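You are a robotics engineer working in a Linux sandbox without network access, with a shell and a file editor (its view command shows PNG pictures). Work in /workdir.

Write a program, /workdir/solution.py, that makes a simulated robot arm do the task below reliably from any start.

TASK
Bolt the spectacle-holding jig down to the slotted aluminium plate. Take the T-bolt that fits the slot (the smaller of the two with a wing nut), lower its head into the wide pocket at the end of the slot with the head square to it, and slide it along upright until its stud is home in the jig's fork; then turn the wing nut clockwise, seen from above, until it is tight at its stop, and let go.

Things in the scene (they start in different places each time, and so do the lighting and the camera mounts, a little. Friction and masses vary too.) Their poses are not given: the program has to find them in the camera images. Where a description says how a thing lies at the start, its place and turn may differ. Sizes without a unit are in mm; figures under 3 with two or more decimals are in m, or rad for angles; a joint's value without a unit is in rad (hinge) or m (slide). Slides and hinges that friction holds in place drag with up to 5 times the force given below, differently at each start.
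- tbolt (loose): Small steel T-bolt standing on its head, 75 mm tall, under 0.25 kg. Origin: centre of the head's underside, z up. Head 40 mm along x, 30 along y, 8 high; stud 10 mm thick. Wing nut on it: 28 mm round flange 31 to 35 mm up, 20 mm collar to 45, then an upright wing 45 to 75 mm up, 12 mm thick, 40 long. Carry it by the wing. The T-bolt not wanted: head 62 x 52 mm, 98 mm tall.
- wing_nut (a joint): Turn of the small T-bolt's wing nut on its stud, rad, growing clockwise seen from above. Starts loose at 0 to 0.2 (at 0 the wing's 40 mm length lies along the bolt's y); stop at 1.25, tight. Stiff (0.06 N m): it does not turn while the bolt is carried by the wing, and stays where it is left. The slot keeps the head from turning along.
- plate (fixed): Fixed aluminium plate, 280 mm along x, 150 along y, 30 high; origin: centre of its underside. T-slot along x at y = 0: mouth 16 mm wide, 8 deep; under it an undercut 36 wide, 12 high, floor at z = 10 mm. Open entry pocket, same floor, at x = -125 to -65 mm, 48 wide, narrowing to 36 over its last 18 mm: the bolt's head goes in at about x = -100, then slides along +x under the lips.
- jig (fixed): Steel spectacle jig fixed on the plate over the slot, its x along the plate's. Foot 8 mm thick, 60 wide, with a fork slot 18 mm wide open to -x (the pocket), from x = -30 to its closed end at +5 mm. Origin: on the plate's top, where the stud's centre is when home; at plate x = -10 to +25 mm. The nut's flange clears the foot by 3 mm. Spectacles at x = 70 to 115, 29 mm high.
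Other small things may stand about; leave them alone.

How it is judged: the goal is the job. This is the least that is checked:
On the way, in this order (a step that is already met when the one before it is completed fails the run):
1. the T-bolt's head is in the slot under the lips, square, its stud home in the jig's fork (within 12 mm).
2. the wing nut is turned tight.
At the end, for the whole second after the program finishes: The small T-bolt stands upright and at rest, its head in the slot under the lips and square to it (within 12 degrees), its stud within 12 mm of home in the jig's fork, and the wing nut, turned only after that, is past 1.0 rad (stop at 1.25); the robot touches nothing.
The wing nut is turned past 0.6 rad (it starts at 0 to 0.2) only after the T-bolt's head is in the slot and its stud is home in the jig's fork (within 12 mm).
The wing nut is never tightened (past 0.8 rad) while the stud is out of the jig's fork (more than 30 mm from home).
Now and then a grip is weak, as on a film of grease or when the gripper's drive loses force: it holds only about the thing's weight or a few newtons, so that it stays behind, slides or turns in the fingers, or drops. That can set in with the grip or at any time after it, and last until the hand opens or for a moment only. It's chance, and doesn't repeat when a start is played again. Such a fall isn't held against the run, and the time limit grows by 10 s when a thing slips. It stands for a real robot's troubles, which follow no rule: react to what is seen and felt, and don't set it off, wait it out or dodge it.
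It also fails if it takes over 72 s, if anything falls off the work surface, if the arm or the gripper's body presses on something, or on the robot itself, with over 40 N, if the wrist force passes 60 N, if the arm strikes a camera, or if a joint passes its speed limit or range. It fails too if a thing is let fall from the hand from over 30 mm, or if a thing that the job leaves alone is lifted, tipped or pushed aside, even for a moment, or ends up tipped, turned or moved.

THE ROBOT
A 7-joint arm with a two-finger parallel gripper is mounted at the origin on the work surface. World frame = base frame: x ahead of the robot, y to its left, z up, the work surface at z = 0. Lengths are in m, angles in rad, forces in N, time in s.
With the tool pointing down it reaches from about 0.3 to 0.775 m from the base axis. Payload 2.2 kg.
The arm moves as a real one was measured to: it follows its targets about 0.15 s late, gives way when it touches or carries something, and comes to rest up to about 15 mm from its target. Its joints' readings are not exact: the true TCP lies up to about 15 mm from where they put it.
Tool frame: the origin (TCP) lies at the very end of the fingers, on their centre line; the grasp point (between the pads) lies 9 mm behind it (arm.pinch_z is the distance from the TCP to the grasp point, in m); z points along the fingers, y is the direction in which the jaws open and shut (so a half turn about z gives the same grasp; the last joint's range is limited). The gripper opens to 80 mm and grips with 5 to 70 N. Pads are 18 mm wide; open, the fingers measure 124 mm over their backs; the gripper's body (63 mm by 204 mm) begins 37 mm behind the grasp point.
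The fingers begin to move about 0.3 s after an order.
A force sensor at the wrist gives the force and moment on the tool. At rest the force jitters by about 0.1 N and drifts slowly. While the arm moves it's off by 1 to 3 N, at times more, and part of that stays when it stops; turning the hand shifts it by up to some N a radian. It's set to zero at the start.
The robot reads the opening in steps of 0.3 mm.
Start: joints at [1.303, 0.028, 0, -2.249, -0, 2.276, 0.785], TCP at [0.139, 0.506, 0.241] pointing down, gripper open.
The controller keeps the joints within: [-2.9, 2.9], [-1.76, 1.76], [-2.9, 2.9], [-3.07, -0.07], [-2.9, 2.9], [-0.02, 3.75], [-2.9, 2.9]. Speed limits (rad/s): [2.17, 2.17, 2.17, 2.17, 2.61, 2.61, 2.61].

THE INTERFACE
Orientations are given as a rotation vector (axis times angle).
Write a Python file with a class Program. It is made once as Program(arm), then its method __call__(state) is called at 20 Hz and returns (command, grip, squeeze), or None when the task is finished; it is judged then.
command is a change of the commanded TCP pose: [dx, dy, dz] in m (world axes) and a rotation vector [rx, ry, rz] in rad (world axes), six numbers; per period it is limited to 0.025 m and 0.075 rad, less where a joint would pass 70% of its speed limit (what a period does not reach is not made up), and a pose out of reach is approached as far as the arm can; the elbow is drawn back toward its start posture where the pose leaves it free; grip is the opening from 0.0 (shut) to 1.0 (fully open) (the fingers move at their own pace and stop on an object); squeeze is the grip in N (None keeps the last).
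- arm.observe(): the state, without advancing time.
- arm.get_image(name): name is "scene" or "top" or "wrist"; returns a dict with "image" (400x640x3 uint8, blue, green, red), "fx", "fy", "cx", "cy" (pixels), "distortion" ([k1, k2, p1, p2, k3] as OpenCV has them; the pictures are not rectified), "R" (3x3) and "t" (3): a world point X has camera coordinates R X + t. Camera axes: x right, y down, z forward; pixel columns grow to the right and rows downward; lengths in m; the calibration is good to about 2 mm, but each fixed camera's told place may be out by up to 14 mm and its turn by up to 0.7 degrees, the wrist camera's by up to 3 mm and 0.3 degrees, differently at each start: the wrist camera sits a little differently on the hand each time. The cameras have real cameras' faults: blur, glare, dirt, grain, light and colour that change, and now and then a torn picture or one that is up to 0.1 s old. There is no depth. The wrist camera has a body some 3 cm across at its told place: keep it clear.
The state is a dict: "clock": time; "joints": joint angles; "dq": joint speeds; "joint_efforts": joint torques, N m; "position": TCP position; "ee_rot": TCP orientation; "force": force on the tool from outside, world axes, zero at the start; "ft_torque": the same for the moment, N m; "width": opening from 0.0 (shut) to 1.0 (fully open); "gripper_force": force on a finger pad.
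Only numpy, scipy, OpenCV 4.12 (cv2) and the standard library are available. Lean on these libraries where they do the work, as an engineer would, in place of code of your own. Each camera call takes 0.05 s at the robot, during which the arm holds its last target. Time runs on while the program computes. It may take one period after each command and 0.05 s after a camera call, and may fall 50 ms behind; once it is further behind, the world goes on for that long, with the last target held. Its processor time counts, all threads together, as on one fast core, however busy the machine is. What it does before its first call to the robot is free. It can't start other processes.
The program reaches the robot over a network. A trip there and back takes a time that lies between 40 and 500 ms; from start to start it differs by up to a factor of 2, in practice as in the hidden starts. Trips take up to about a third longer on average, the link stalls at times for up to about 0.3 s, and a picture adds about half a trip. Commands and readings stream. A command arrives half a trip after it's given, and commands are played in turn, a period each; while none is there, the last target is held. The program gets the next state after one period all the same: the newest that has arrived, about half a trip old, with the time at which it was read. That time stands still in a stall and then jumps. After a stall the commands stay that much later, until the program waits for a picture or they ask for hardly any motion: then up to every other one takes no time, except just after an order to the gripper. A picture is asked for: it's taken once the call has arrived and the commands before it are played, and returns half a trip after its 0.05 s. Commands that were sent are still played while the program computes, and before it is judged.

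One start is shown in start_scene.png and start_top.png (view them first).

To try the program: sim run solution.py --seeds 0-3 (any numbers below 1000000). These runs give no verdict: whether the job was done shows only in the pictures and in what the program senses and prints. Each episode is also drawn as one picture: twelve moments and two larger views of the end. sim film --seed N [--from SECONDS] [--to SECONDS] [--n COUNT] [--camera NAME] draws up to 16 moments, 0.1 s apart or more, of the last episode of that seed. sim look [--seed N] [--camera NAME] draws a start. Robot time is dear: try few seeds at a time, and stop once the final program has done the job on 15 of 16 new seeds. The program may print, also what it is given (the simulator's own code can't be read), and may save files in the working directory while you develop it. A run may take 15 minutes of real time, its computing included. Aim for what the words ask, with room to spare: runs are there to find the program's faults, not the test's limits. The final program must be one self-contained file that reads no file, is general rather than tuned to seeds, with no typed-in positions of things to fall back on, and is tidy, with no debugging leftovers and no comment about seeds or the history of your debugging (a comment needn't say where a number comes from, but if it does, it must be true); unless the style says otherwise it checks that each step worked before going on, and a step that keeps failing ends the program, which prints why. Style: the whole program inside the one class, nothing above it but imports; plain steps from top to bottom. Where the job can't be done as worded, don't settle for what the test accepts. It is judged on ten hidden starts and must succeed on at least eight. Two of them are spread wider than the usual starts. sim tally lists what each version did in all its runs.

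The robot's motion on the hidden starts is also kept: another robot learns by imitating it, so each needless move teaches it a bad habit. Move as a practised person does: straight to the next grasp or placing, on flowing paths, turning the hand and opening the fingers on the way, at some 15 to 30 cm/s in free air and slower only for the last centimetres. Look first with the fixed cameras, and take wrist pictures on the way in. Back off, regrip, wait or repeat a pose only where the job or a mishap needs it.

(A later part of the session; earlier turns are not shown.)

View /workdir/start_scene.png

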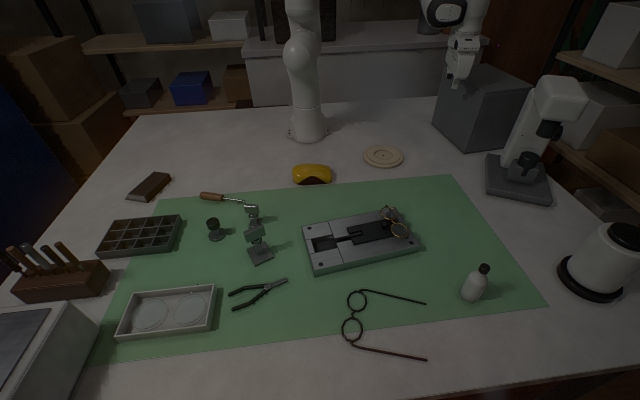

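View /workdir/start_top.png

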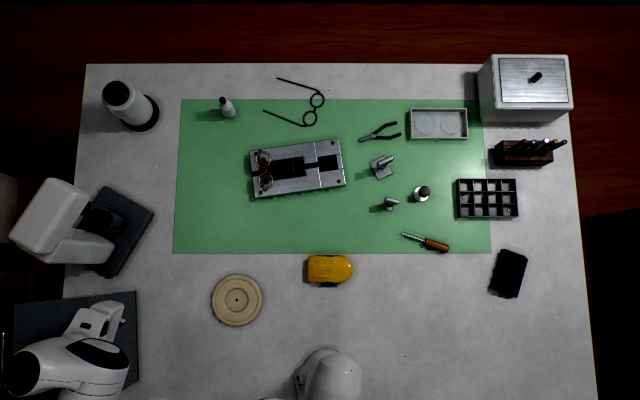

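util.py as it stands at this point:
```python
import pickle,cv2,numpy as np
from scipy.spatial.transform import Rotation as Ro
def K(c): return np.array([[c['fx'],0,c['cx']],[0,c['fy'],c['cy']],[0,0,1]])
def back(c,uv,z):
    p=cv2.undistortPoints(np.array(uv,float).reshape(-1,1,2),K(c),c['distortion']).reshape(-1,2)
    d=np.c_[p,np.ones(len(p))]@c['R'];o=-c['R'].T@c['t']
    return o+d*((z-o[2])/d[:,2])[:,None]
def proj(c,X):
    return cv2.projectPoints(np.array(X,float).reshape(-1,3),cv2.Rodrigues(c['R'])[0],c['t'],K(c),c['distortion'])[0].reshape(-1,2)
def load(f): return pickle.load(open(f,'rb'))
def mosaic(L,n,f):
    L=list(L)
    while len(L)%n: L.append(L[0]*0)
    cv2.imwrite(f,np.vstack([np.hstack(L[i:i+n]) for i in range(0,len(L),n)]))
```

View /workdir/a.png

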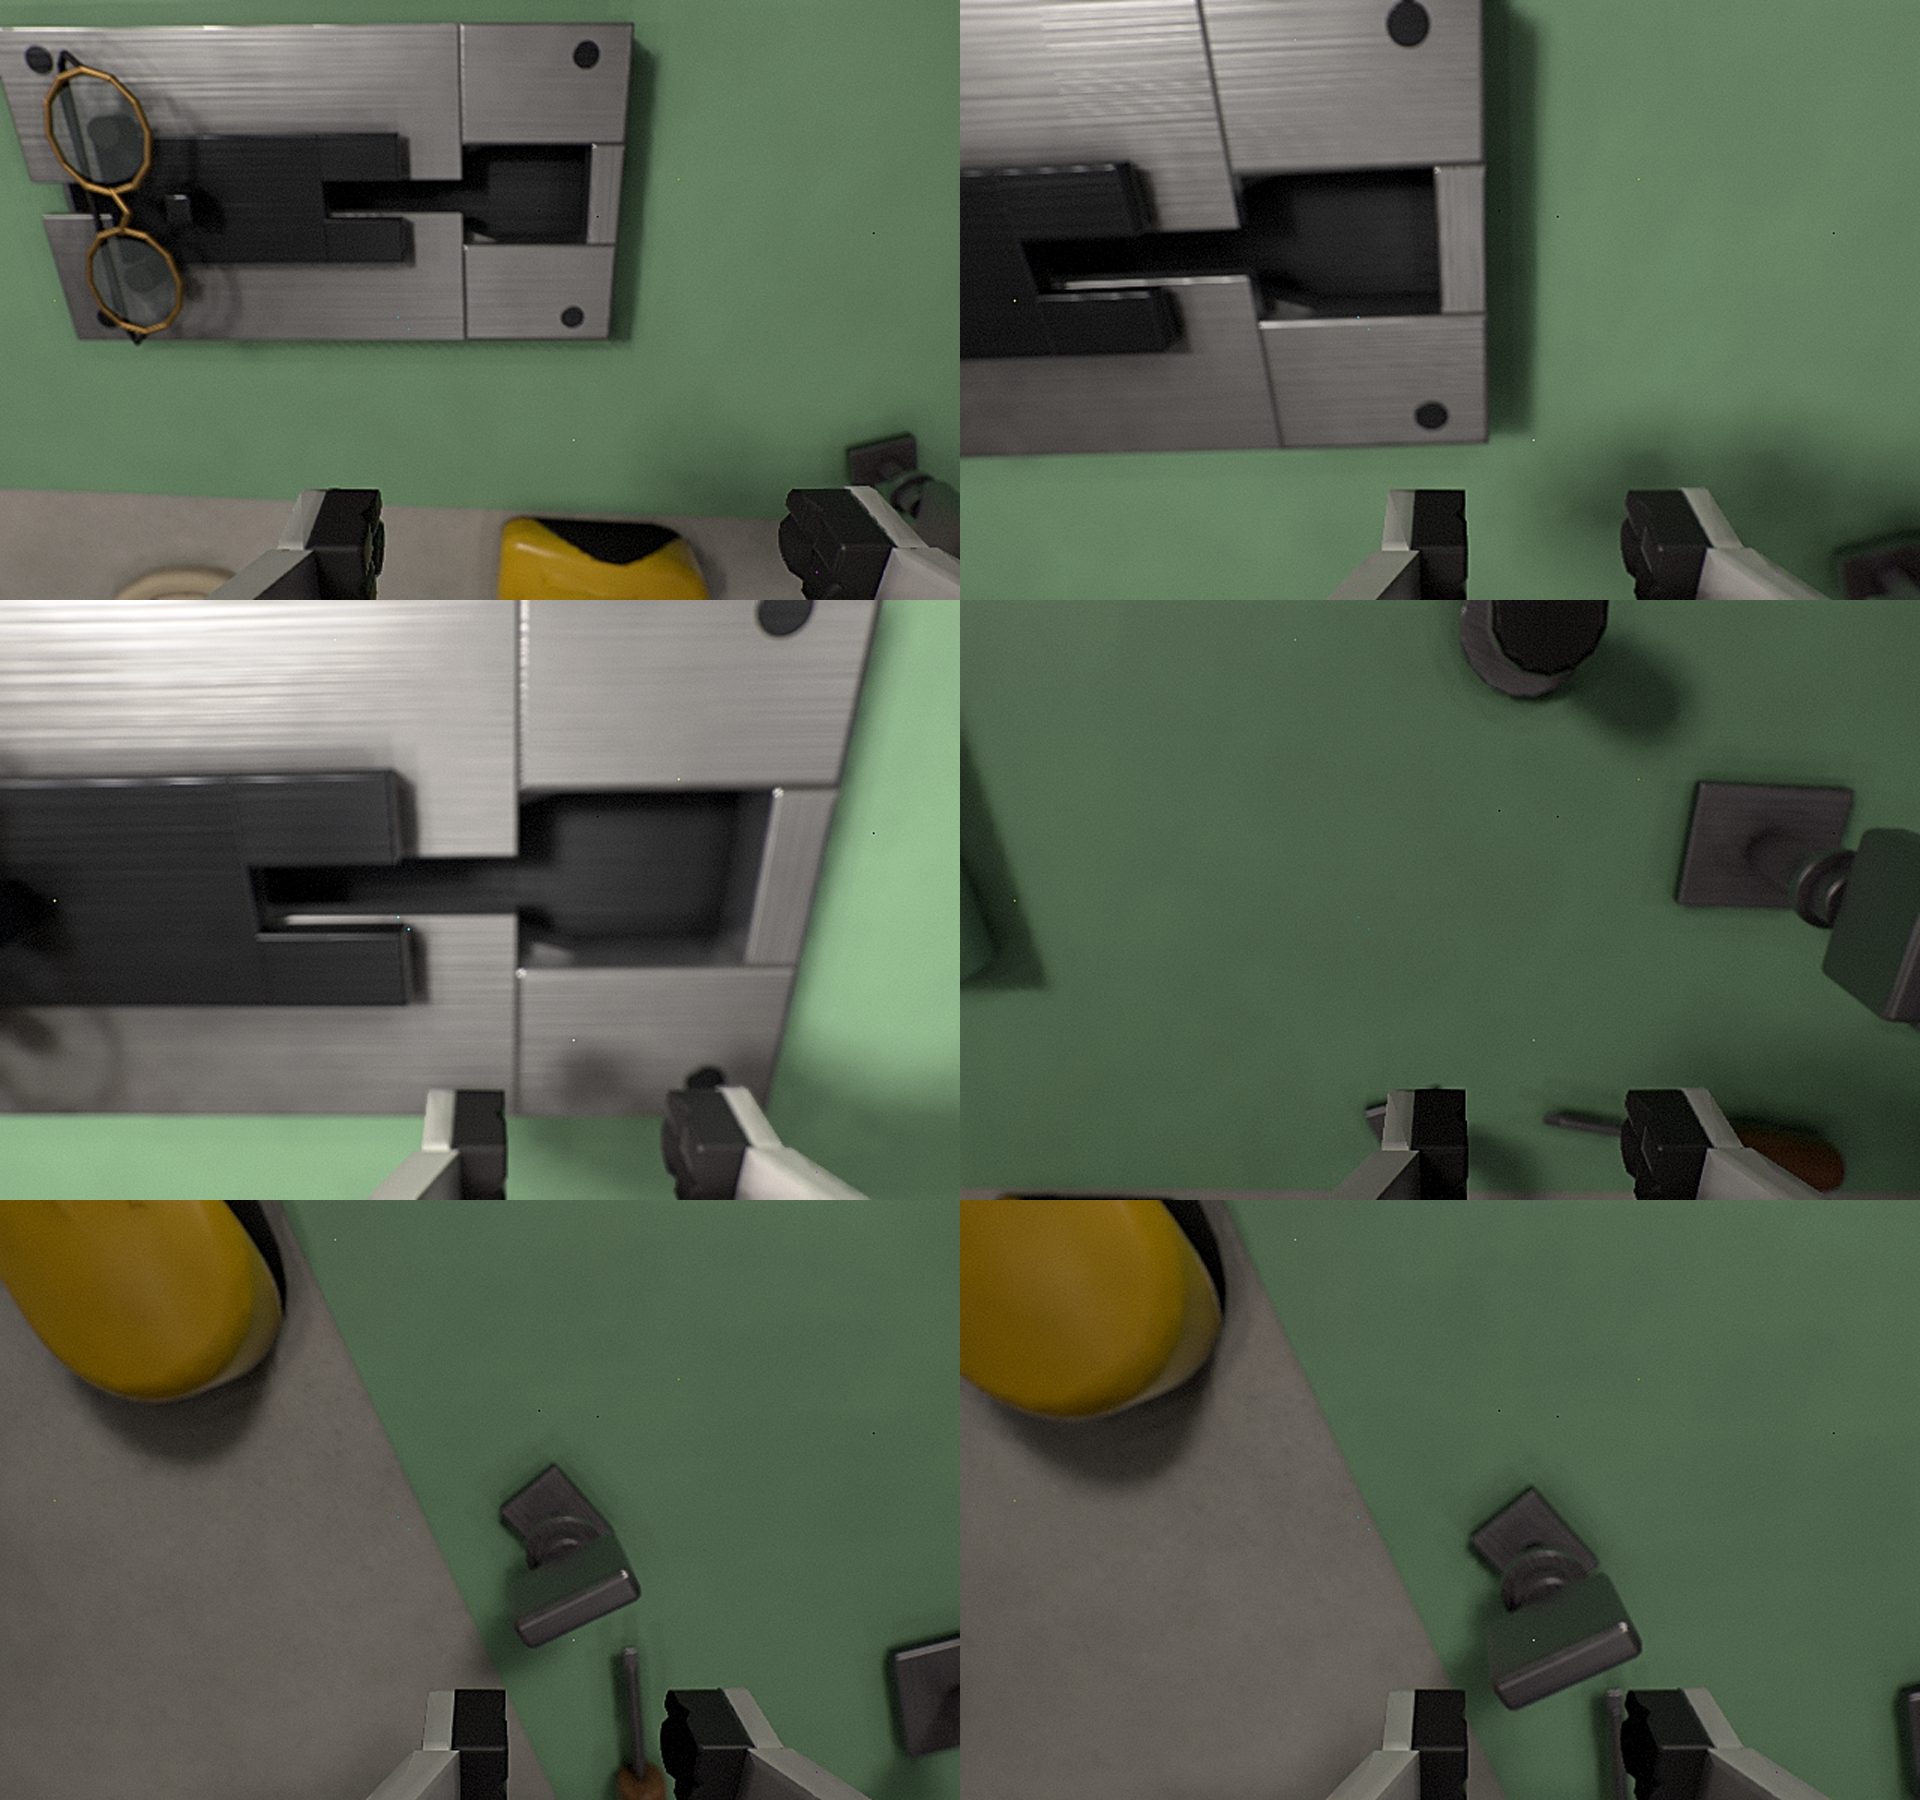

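```bash
cd /workdir; python3 -c "
from util import *
L,P=load('data/survey.pkl')
g=lambda im:(255*(im/255.)**0.6).astype('uint8')
z=lambda im,f:cv2.resize(g(im),None,fx=f,fy=f,interpolation=cv2.INTER_CUBIC)
a=z(P[5][0]['image'][170:350,300:480],4);b=z(P[3][0]['image'][110:290,460:640],4)
d=load('data/s11.pkl');c=z(d['scene']['image'][185:275,200:290],8)
d=load('data/s12.pkl');e=z(d['scene']['image'][170:260,190:280],8)
mosaic([a,b,c,e],2,'a.png')
c=P[0][0]
for uv in [(633,23),(609,338),(78,338),(586,54),(572,317),(38,59),(463,25),(465,338),(590,145),(587,243),(30,181),(44,214)]: print(uv,back(c,[np.array(uv)/1.5],0.03).round(4))
for uv in [(398,134),(405,262),(324,181),(327,217),(160,138)]: print(uv,back(c,[np.array(uv)/1.5],0.038).round(4))
"
```

View /workdir/a.png

```text
(633, 23) [[0.6424 0.0054 0.03  ]]
(609, 338) [[0.4898 0.0009 0.03  ]]
(78, 338) [[0.4835 0.2851 0.03  ]]
(586, 54) [[0.6292 0.025  0.03  ]]
(572, 317) [[0.5016 0.0215 0.03  ]]
(38, 59) [[0.6223 0.2706 0.03  ]]
(463, 25) [[0.6397 0.0799 0.03  ]]
(465, 338) [[0.4883 0.0773 0.03  ]]
(590, 145) [[0.5895 0.0198 0.03  ]]
(587, 243) [[0.5418 0.0172 0.03  ]]
(30, 181) [[0.5674 0.2887 0.03  ]]
(44, 214) [[0.5512 0.2861 0.03  ]]
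(398, 134) [[0.5933 0.1086 0.038 ]]
(405, 262) [[0.5325 0.1069 0.038 ]]
(324, 181) [[0.5714 0.1437 0.038 ]]
(327, 217) [[0.5543 0.1435 0.038 ]]
(160, 138) [[0.5898 0.2176 0.038 ]]
```

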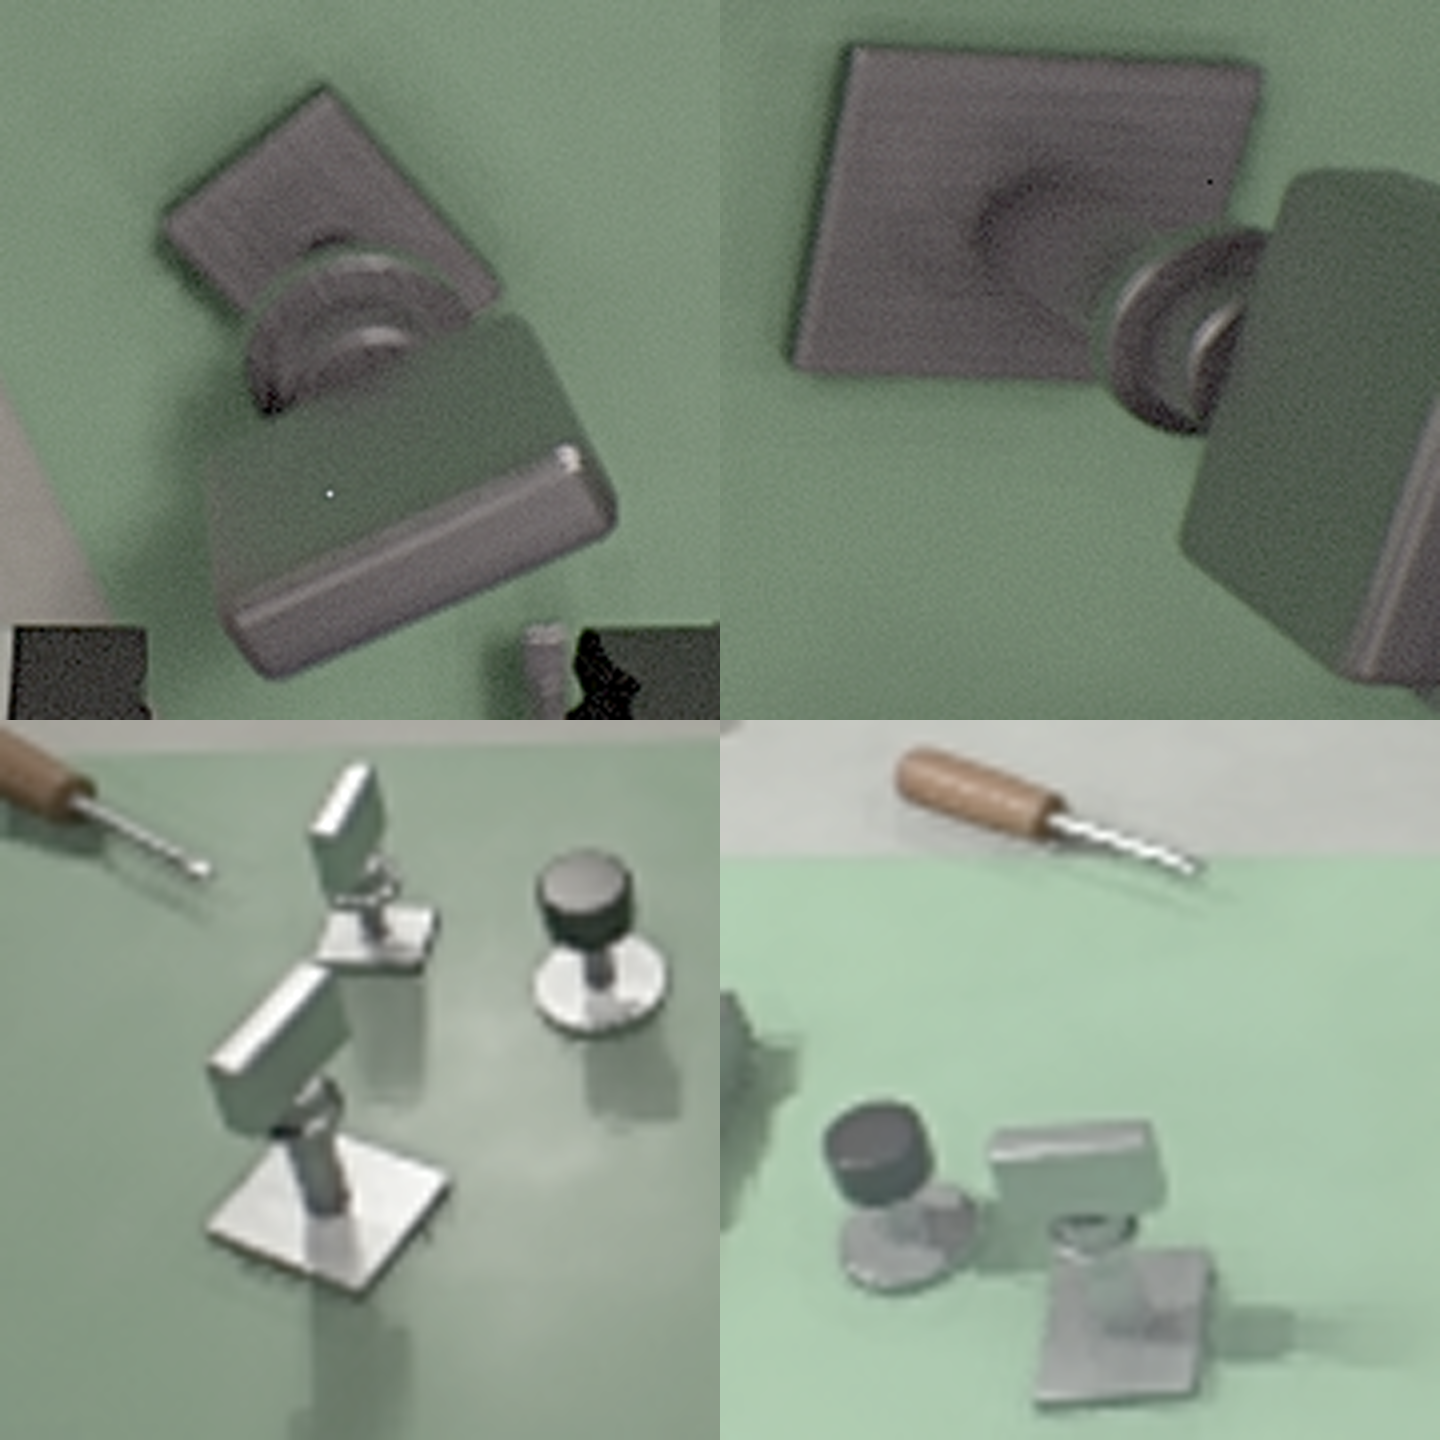

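```bash
cd /workdir; cat > vis.py <<'E'
from types import SimpleNamespace

import cv2
import numpy as np
from scipy.ndimage import maximum_filter
from scipy.spatial.transform import Rotation


class Program:
    def __init__(self, arm):
        cv2.setNumThreads(1)
        box, disc = self.box, self.disc
        self.small_model = self.model(0.002, [
            box(-20, 20, -15, 15, 0, 8, sides=False), disc(5, 8, 31), disc(14, 31, 35, sides=False),
            disc(10, 35, 45, sides=False), box(-5.4, 5.4, -19.4, 19.4, 45.6, 74.4, joint="turn")])
        self.large_model = self.model(0.003, [
            box(-31, 31, -26, 26, 0, 8, sides=False), disc(8, 8, 54), disc(14, 54, 58, sides=False),
            box(-5.4, 5.4, -28, 28, 68, 97.4, joint="turn")])
        plate = [box(-140, -125, -24, 24, 0, 30, sides=False), box(5, 70, -30, 30, 30, 38, sides=False, joint="slide")]
        for s in (-1, 1):
            plate += [box(-65, 140, 8 * s, 75 * s, 0, 30, sides=False),
                      box(-140, -65, 24 * s, 75 * s, 0, 30, sides=False),
                      box(-30, 5, 9 * s, 30 * s, 30, 38, sides=False, joint="slide"),
                      disc(6, 30, 30.2, -120, 63 * s, sides=False), disc(6, 30, 30.2, 120, 63 * s, sides=False)]
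        self.plate_model = self.model(0.005, plate)

    # ---- shapes

    @staticmethod
    def box(x0, x1, y0, y1, z0, z1, sides=True, joint=None):
        y0, y1 = sorted((y0, y1))
        return np.array([[x0, y0], [x1, y0], [x1, y1], [x0, y1]]) / 1e3, z0 / 1e3, z1 / 1e3, sides, joint

    @staticmethod
    def disc(radius, z0, z1, x=0, y=0, sides=True):
        a = np.linspace(0, 2 * np.pi, 16, endpoint=False)
        return (radius * np.c_[np.cos(a), np.sin(a)] + [x, y]) / 1e3, z0 / 1e3, z1 / 1e3, sides, None

    @staticmethod
    def model(spacing, prisms):
        """Edge samples and face planes of a set of upright convex prisms."""
        up = np.array([0.0, 0.0, 1.0])
        edges, faces, first = [], [], []
        for corners, z0, z1, sides, joint in prisms:
            kind = [joint == "turn", joint == "slide"]
            low, high = (np.c_[corners, np.full(len(corners), z)] for z in (z0, z1))
            out = np.cross(np.roll(low, -1, 0) - low, up)
            out /= np.linalg.norm(out, axis=1, keepdims=True)
            first.append(len(faces))
            faces += [np.r_[p, n, kind] for p, n in [(low[0], -up), (high[0], up), *zip(low, out)]]
            for i in range(len(corners)):
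                lines = [(high[i - 1], high[i], up, out[i - 1], True)]
                if sides:
                    lines += [(low[i - 1], low[i], -up, out[i - 1], False), (low[i], high[i], out[i - 1], out[i], False)]
                for a, b, n1, n2, crease in lines:
                    length = np.linalg.norm(b - a)
                    count = max(1, round(length / spacing))
                    edges += [np.r_[a + (b - a) * (k + 0.5) / count, (b - a) / length, n1, n2, kind, crease]
                              for k in range(count)]
        return SimpleNamespace(edges=np.array(edges), faces=np.array(faces), first=first)

    @staticmethod
    def pose(position, yaw=0.0, joint=0.0):
        return SimpleNamespace(p=np.array(position, float), R=Rotation.from_euler("z", yaw).as_matrix(), joint=joint)

    @staticmethod
    def outline(model, pose, eye):
        """Edge points seen from the eye: offsets from the origin, tangents and motion per unit of joint (world axes)."""
        c, s = np.cos(pose.joint), np.sin(pose.joint)
        turn = np.array([[c, -s, 0], [s, c, 0], [0, 0, 1]])

        def posed(rows, count):
            vectors = rows[:, :3 * count].reshape(-1, count, 3).copy()
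            turning, sliding = rows[:, 3 * count] > 0, rows[:, 3 * count + 1] > 0
            vectors[turning] = vectors[turning] @ turn
            vectors[sliding, 0, 0] += pose.joint
            return *vectors.transpose(1, 0, 2), turning, sliding

        point, tangent, n1, n2, turning, sliding = posed(model.edges, 4)
        anchor, normal, _, _ = posed(model.faces, 2)
        ray = (eye - pose.p) @ pose.R - point
        front1, front2 = (ray * n1).sum(1) > 0, (ray * n2).sum(1) > 0
        keep = np.flatnonzero((front1 != front2) | (front1 & (model.edges[:, -1] > 0)))
        rate = ray[keep] @ normal.T + 1e-12
        hit = ((anchor * normal).sum(1) - 2e-4 - point[keep] @ normal.T) / rate
        enter = np.maximum.reduceat(np.where(rate < 0, hit, 0), model.first, axis=1)
        leave = np.minimum.reduceat(np.where(rate > 0, hit, 1), model.first, axis=1)
        keep = keep[~(enter < leave).any(1)]
        motion = np.c_[point[:, 1] * turning + sliding, -point[:, 0] * turning, np.zeros(len(point))]
        return point[keep] @ pose.R.T, tangent[keep] @ pose.R.T, motion[keep] @ pose.R.T

    # ---- pictures

    @staticmethod
    def view(shot, wrist):
        """Rectified edge field of a picture: (cos 2a, sin 2a) of the edge normal, weighted by edge strength."""
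        K = np.array([[shot["fx"], 0, shot["cx"]], [0, shot["fy"], shot["cy"]], [0, 0, 1]])
        image = cv2.undistort(shot["image"], K, np.array(shot["distortion"], float)).astype(np.float32)
        image = cv2.GaussianBlur(image, (0, 0), 1.2 if wrist else 0.6)
        image = cv2.transform(np.log(image + 20), np.array([[.33, .33, .33], [-.5, 1, -.5]]) * [[1], [1.5]])
        gx, gy = cv2.Scharr(image, -1, 1, 0, scale=1 / 32), cv2.Scharr(image, -1, 0, 1, scale=1 / 32)
        total = np.ones((1, 2))
        xx, yy, xy = (cv2.transform(a * b, total) for a, b in ((gx, gx), (gy, gy), (gx, gy)))
        floor = 6 * np.median((xx + yy)[::4, ::4]) + (0.012 if wrist else 0.03) ** 2
        tensor = cv2.merge([xx - yy, 2 * xy, xx + yy])
        if wrist:
            tensor[322:] = 0
        field = tensor[..., :2] / (tensor[..., 2:] + np.float32(floor))
        return SimpleNamespace(P=K @ np.c_[shot["R"], shot["t"]], eye=-shot["R"].T @ shot["t"], tensor=tensor,
                               floor=floor, field={0: field}, rows=322 if wrist else 400)

    @staticmethod
    def project(view, points, tangents):
        """Pixels of edge points, their image normals, and pixels moved along the normal per metre."""
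        h = points @ view.P[:, :3].T + view.P[:, 3]
        pixel = h[:, :2] / h[:, 2:]
        jacobian = (view.P[:2, :3] - pixel[:, :, None] * view.P[2, :3]) / h[:, 2, None, None]
        along = np.einsum("nij,nj->ni", jacobian, tangents)
        normal = along[:, ::-1] * [1, -1] / (np.linalg.norm(along, axis=1, keepdims=True) + 1e-9)
        return pixel, normal, np.einsum("ni,nij->nj", normal, jacobian)

    def match(self, view, model, pose, places, blur=0, count=1000):
        """How well the picture's edges follow the outline of the model, for each place of its origin."""
        if blur not in view.field:
            view.field[blur] = cv2.GaussianBlur(view.field[0], (0, 0), blur)
        offset, tangent, _ = self.outline(model, pose, view.eye)
        pick = np.linspace(0, len(offset) - 1, min(count, len(offset))).astype(int)
        _, n, _ = self.project(view, pose.p + offset[pick], tangent[pick])
        a = (places @ view.P[:, :3].T + view.P[:, 3]).astype(np.float32)
        b = (offset[pick] @ view.P[:, :3].T).astype(np.float32)
        u, v, w = (a[:, i, None] + b[:, i] for i in range(3))
        seen = cv2.remap(view.field[blur], u / w, v / w, cv2.INTER_LINEAR)
        wanted = np.c_[n[:, 0] ** 2 - n[:, 1] ** 2, 2 * n[:, 0] * n[:, 1]].astype(np.float32)
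        return seen.reshape(len(places), -1) @ wanted.ravel() / len(pick)

    def refine(self, views, model, start, spread, reaches, guess=None):
        """Pull a pose onto the nearest edges; spread is the doubt in the guess (place, rotation, joint)."""
        guess = guess or start
        pose = SimpleNamespace(p=start.p.copy(), R=start.R.copy(), joint=start.joint)
        for reach in reaches:
            steps = np.arange(-reach, reach + 0.1, 0.5)
            rows, gaps, weights = [], [], []
            for view in views:
                offset, tangent, motion = self.outline(model, pose, view.eye)
                pixel, n, gain = self.project(view, pose.p + offset, tangent)
                line = (pixel[:, None] + steps[:, None] * n[:, None]).astype(np.float32)
                wanted = np.c_[n[:, 0] ** 2 - n[:, 1] ** 2, 2 * n[:, 0] * n[:, 1]]
                strength = (cv2.remap(view.tensor, line, None, cv2.INTER_LINEAR)[..., :2] * wanted[:, None]).sum(2)
                peak = (strength[:, 1:-1] > strength[:, :-2]) & (strength[:, 1:-1] >= strength[:, 2:])
                strength = np.maximum(strength[:, 1:-1], 0) * peak
                merit = strength / (strength + 2 * view.floor) * np.exp(-(steps[1:-1] / reach) ** 2)
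                rows.append(np.c_[gain, np.cross(offset, gain), (gain * motion).sum(1)])
                gaps.append(steps[1:-1][merit.argmax(1)])
                weights.append(merit.max(1))
            J, gap, weight = np.vstack(rows) * spread, np.concatenate(gaps), np.concatenate(weights)
            pull = np.r_[guess.p - pose.p, Rotation.from_matrix(guess.R @ pose.R.T).as_rotvec(), guess.joint - pose.joint]
            change = np.zeros(7)
            for scale in (reach, reach / 2, reach / 4):
                w = 0.2 * weight / (1 + ((gap - J @ change) / max(scale, 0.8)) ** 2)
                change = np.linalg.solve(J.T * w @ J + np.eye(7), J.T * w @ gap + pull / spread)
            change *= spread
            pose.p += change[:3]
            pose.R = Rotation.from_rotvec(change[3:6]).as_matrix() @ pose.R
            pose.joint += change[6]
        pose.score = np.mean([self.match(view, model, pose, pose.p[None])[0] for view in views])
        return pose

    def search(self, view, model, guess, spans, step, turns, blur, count=60, tile=0.16):
        """Best match and its turn about z on a grid of places round the guess."""
        axes = [np.arange(-round(span / step), round(span / step) + 1) * step for span in spans]
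        grid = np.stack(np.meshgrid(*axes, indexing="ij"), -1)
        places = guess.p + grid.reshape(-1, 3)
        cell = np.round(grid.reshape(-1, 3)[:, :2] / tile) @ [1, 100]
        scores = np.empty((len(turns), len(places)))
        for inside in (cell == c for c in np.unique(cell)):
            for k, turn in enumerate(turns):
                pose = self.pose(places[inside].mean(0), turn, guess.joint)
                pose.R = pose.R @ guess.R
                scores[k, inside] = self.match(view, model, pose, places[inside], blur, count)
        return scores.reshape(len(turns), *grid.shape[:3]), places.reshape(grid.shape)

    def peaks(self, scores, places, turns, guess, count, size=3):
        index = np.argwhere(scores == maximum_filter(scores, size))
        poses = []
        for k, *cell in index[np.argsort(-scores[tuple(index.T)])[:count]]:
            pose = self.pose(places[tuple(cell)], turns[k], guess.joint)
            pose.R = pose.R @ guess.R
            pose.score = scores[(k, *cell)]
            poses.append(pose)
        return poses
E
cat >> util.py <<'E'
def draw(pr,shot,view,items,box=None,f=2):
    im=cv2.undistort(shot['image'],K(shot),shot['distortion'])
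    im=(255*(im/255.)**(np.log(.55)/np.log(np.clip(im.mean()/255,.05,.55)))).astype('uint8')
    im=cv2.resize(im,None,fx=f,fy=f,interpolation=cv2.INTER_CUBIC)
    for m,p,col in items:
        o,t,_=pr.outline(m,p,view.eye);px,_,_=pr.project(view,p.p+o,t)
        for u in (px+.5)*f-.5:
            u=np.round(u).astype(int);cv2.rectangle(im,tuple(u),tuple(u+(f>=3)),col,-1)
    if box: im=im[int(box[1]*f):int(box[3]*f),int(box[0]*f):int(box[2]*f)]
    return im
def yaw(p): return np.arctan2(p.R[1,0],p.R[0,0])
E
cat > t1.py <<'E'
from util import *
import vis,time
np.set_printoptions(precision=3,suppress=True,linewidth=200)
pr=vis.Program(None);out=[]
for i in range(16):
    d=load(f'data/s{i}.pkl');t0=time.process_time()
    V=[pr.view(d[n],False) for n in ('top','scene')]
    t1=time.process_time()
    res=[]
    for v,n in zip(V,('top','scene')):
        g=pr.pose([.54,0,0],0,.008);turns=np.arange(0,2*np.pi,np.pi/20)
        s,pl=pr.search(v,pr.plate_model,g,[.24,.39,0],.015,turns,2.5,80,tile=1)
        C=pr.peaks(s,pl,turns,g,8)
        C=[pr.refine([v],pr.plate_model,c,np.array([.02,.02,1e-4,1e-3,1e-3,.2,.012]),[5,4,3,2]) for c in C]
        k=np.argsort([-c.score for c in C]);b=C[k[0]];res.append(b)
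        print(i,n,k[0],b.p,round(yaw(b),3),round(b.joint,4),np.array([C[j].score for j in k[:4]]))
        out.append(draw(pr,d[n],v,[(pr.plate_model,b,(0,0,255))],(180,90,420,250) if n=='top' else (260,160,500,320),2))
    print('    time',t1-t0,time.process_time()-t1)
mosaic(out[16:],4,'a.png')
E
OMP_NUM_THREADS=1 python3 t1.py
```

View /workdir/a.png

```text
0 top 0 [0.549 0.015 0.   ] 1.271 0.018 [0.619 0.4   0.342 0.254]
0 scene 0 [0.523 0.015 0.   ] 1.278 0.0177 [0.491 0.308 0.232 0.17 ]
    time 0.030523409999999918 0.36958095
1 top 0 [ 0.547  0.192 -0.   ] 1.84 0.0013 [0.659 0.396 0.365 0.215]
1 scene 0 [ 0.568  0.171 -0.   ] 1.849 0.0019 [0.646 0.442 0.381 0.287]
    time 0.03350684000000004 0.36018346
2 top 0 [0.628 0.152 0.   ] 1.323 0.008 [0.584 0.362 0.351 0.218]
2 scene 0 [ 0.614  0.157 -0.   ] 1.333 0.0109 [0.561 0.385 0.305 0.181]
    time 0.020469609999999916 0.3228088499999999
3 top 0 [0.56  0.143 0.   ] 1.618 -0.0061 [0.688 0.41  0.302 0.3  ]
3 scene 0 [ 0.565  0.152 -0.   ] 1.619 0.0015 [0.524 0.357 0.321 0.253]
    time 0.029499889999999862 0.33611784999999994
4 top 0 [ 0.627  0.235 -0.   ] 1.307 0.0099 [0.577 0.39  0.259 0.2  ]
4 scene 0 [0.622 0.239 0.   ] 1.318 0.0134 [0.559 0.35  0.252 0.251]
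    time 0.0237089199999998 0.3405599100000001
5 top 0 [ 0.57   0.094 -0.   ] 1.429 -0.0051 [0.659 0.401 0.37  0.276]
5 scene 0 [0.571 0.091 0.   ] 1.445 -0.0028 [0.559 0.32  0.254 0.228]
    time 0.027147580000000282 0.3306060299999998
6 top 0 [0.53  0.201 0.   ] 1.501 0.023 [0.602 0.398 0.344 0.226]
6 scene 0 [0.536 0.206 0.   ] 1.504 0.0215 [0.56  0.308 0.253 0.218]
    time 0.0281005099999998 0.34871095899999993
7 top 0 [0.503 0.058 0.   ] 1.413 0.0038 [0.703 0.424 0.378 0.231]
7 scene 0 [0.496 0.069 0.   ] 1.401 0.0028 [0.551 0.35  0.233 0.218]
    time 0.02152429999999983 0.3080201599999999
8 top 0 [0.465 0.094 0.   ] 1.736 0.0062 [0.601 0.316 0.275 0.271]
8 scene 0 [ 0.486  0.098 -0.   ] 1.709 0.0168 [0.542 0.359 0.359 0.307]
    time 0.027242030000000028 0.37593242000000027
9 top 0 [ 0.535  0.005 -0.   ] 1.728 0.0148 [0.549 0.353 0.279 0.209]
9 scene 0 [ 0.515  0.004 -0.   ] 1.744 0.0132 [0.529 0.359 0.322 0.228]
    time 0.026037179999999882 0.3688360799999999
10 top 0 [0.544 0.184 0.   ] 1.35 0.0083 [0.632 0.419 0.338 0.264]
10 scene 0 [0.547 0.196 0.   ] 1.361 0.0097 [0.649 0.373 0.263 0.246]
    time 0.026111039999999974 0.37446038000000037
11 top 0 [ 0.483  0.227 -0.   ] 1.291 -0.0038 [0.649 0.384 0.288 0.281]
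11 scene 0 [0.492 0.216 0.   ] 1.29 -0.0011 [0.582 0.272 0.251 0.234]
    time 0.026066249999999513 0.36862180000000055
12 top 0 [0.587 0.118 0.   ] 1.37 0.0061 [0.679 0.392 0.283 0.268]
12 scene 0 [ 0.599  0.111 -0.   ] 1.371 0.0028 [0.508 0.31  0.225 0.162]
    time 0.02655297000000001 0.36770952
13 top 0 [0.619 0.074 0.   ] 1.424 0.0107 [0.58  0.404 0.37  0.217]
13 scene 0 [ 0.6    0.055 -0.   ] 1.424 0.0077 [0.391 0.349 0.223 0.211]
    time 0.025673519999999783 0.3131687000000003
14 top 0 [0.548 0.187 0.   ] 1.791 0.013 [0.653 0.337 0.267 0.19 ]
14 scene 0 [0.549 0.18  0.   ] 1.794 0.011 [0.479 0.333 0.291 0.211]
    time 0.027746429999999656 0.37137643000000065
15 top 0 [ 0.539  0.095 -0.   ] 1.299 0.0111 [0.679 0.351 0.31  0.28 ]
15 scene 0 [ 0.543  0.09  -0.   ] 1.301 0.01 [0.563 0.3   0.261 0.205]
    time 0.03237292000000025 0.30959975900000014
```

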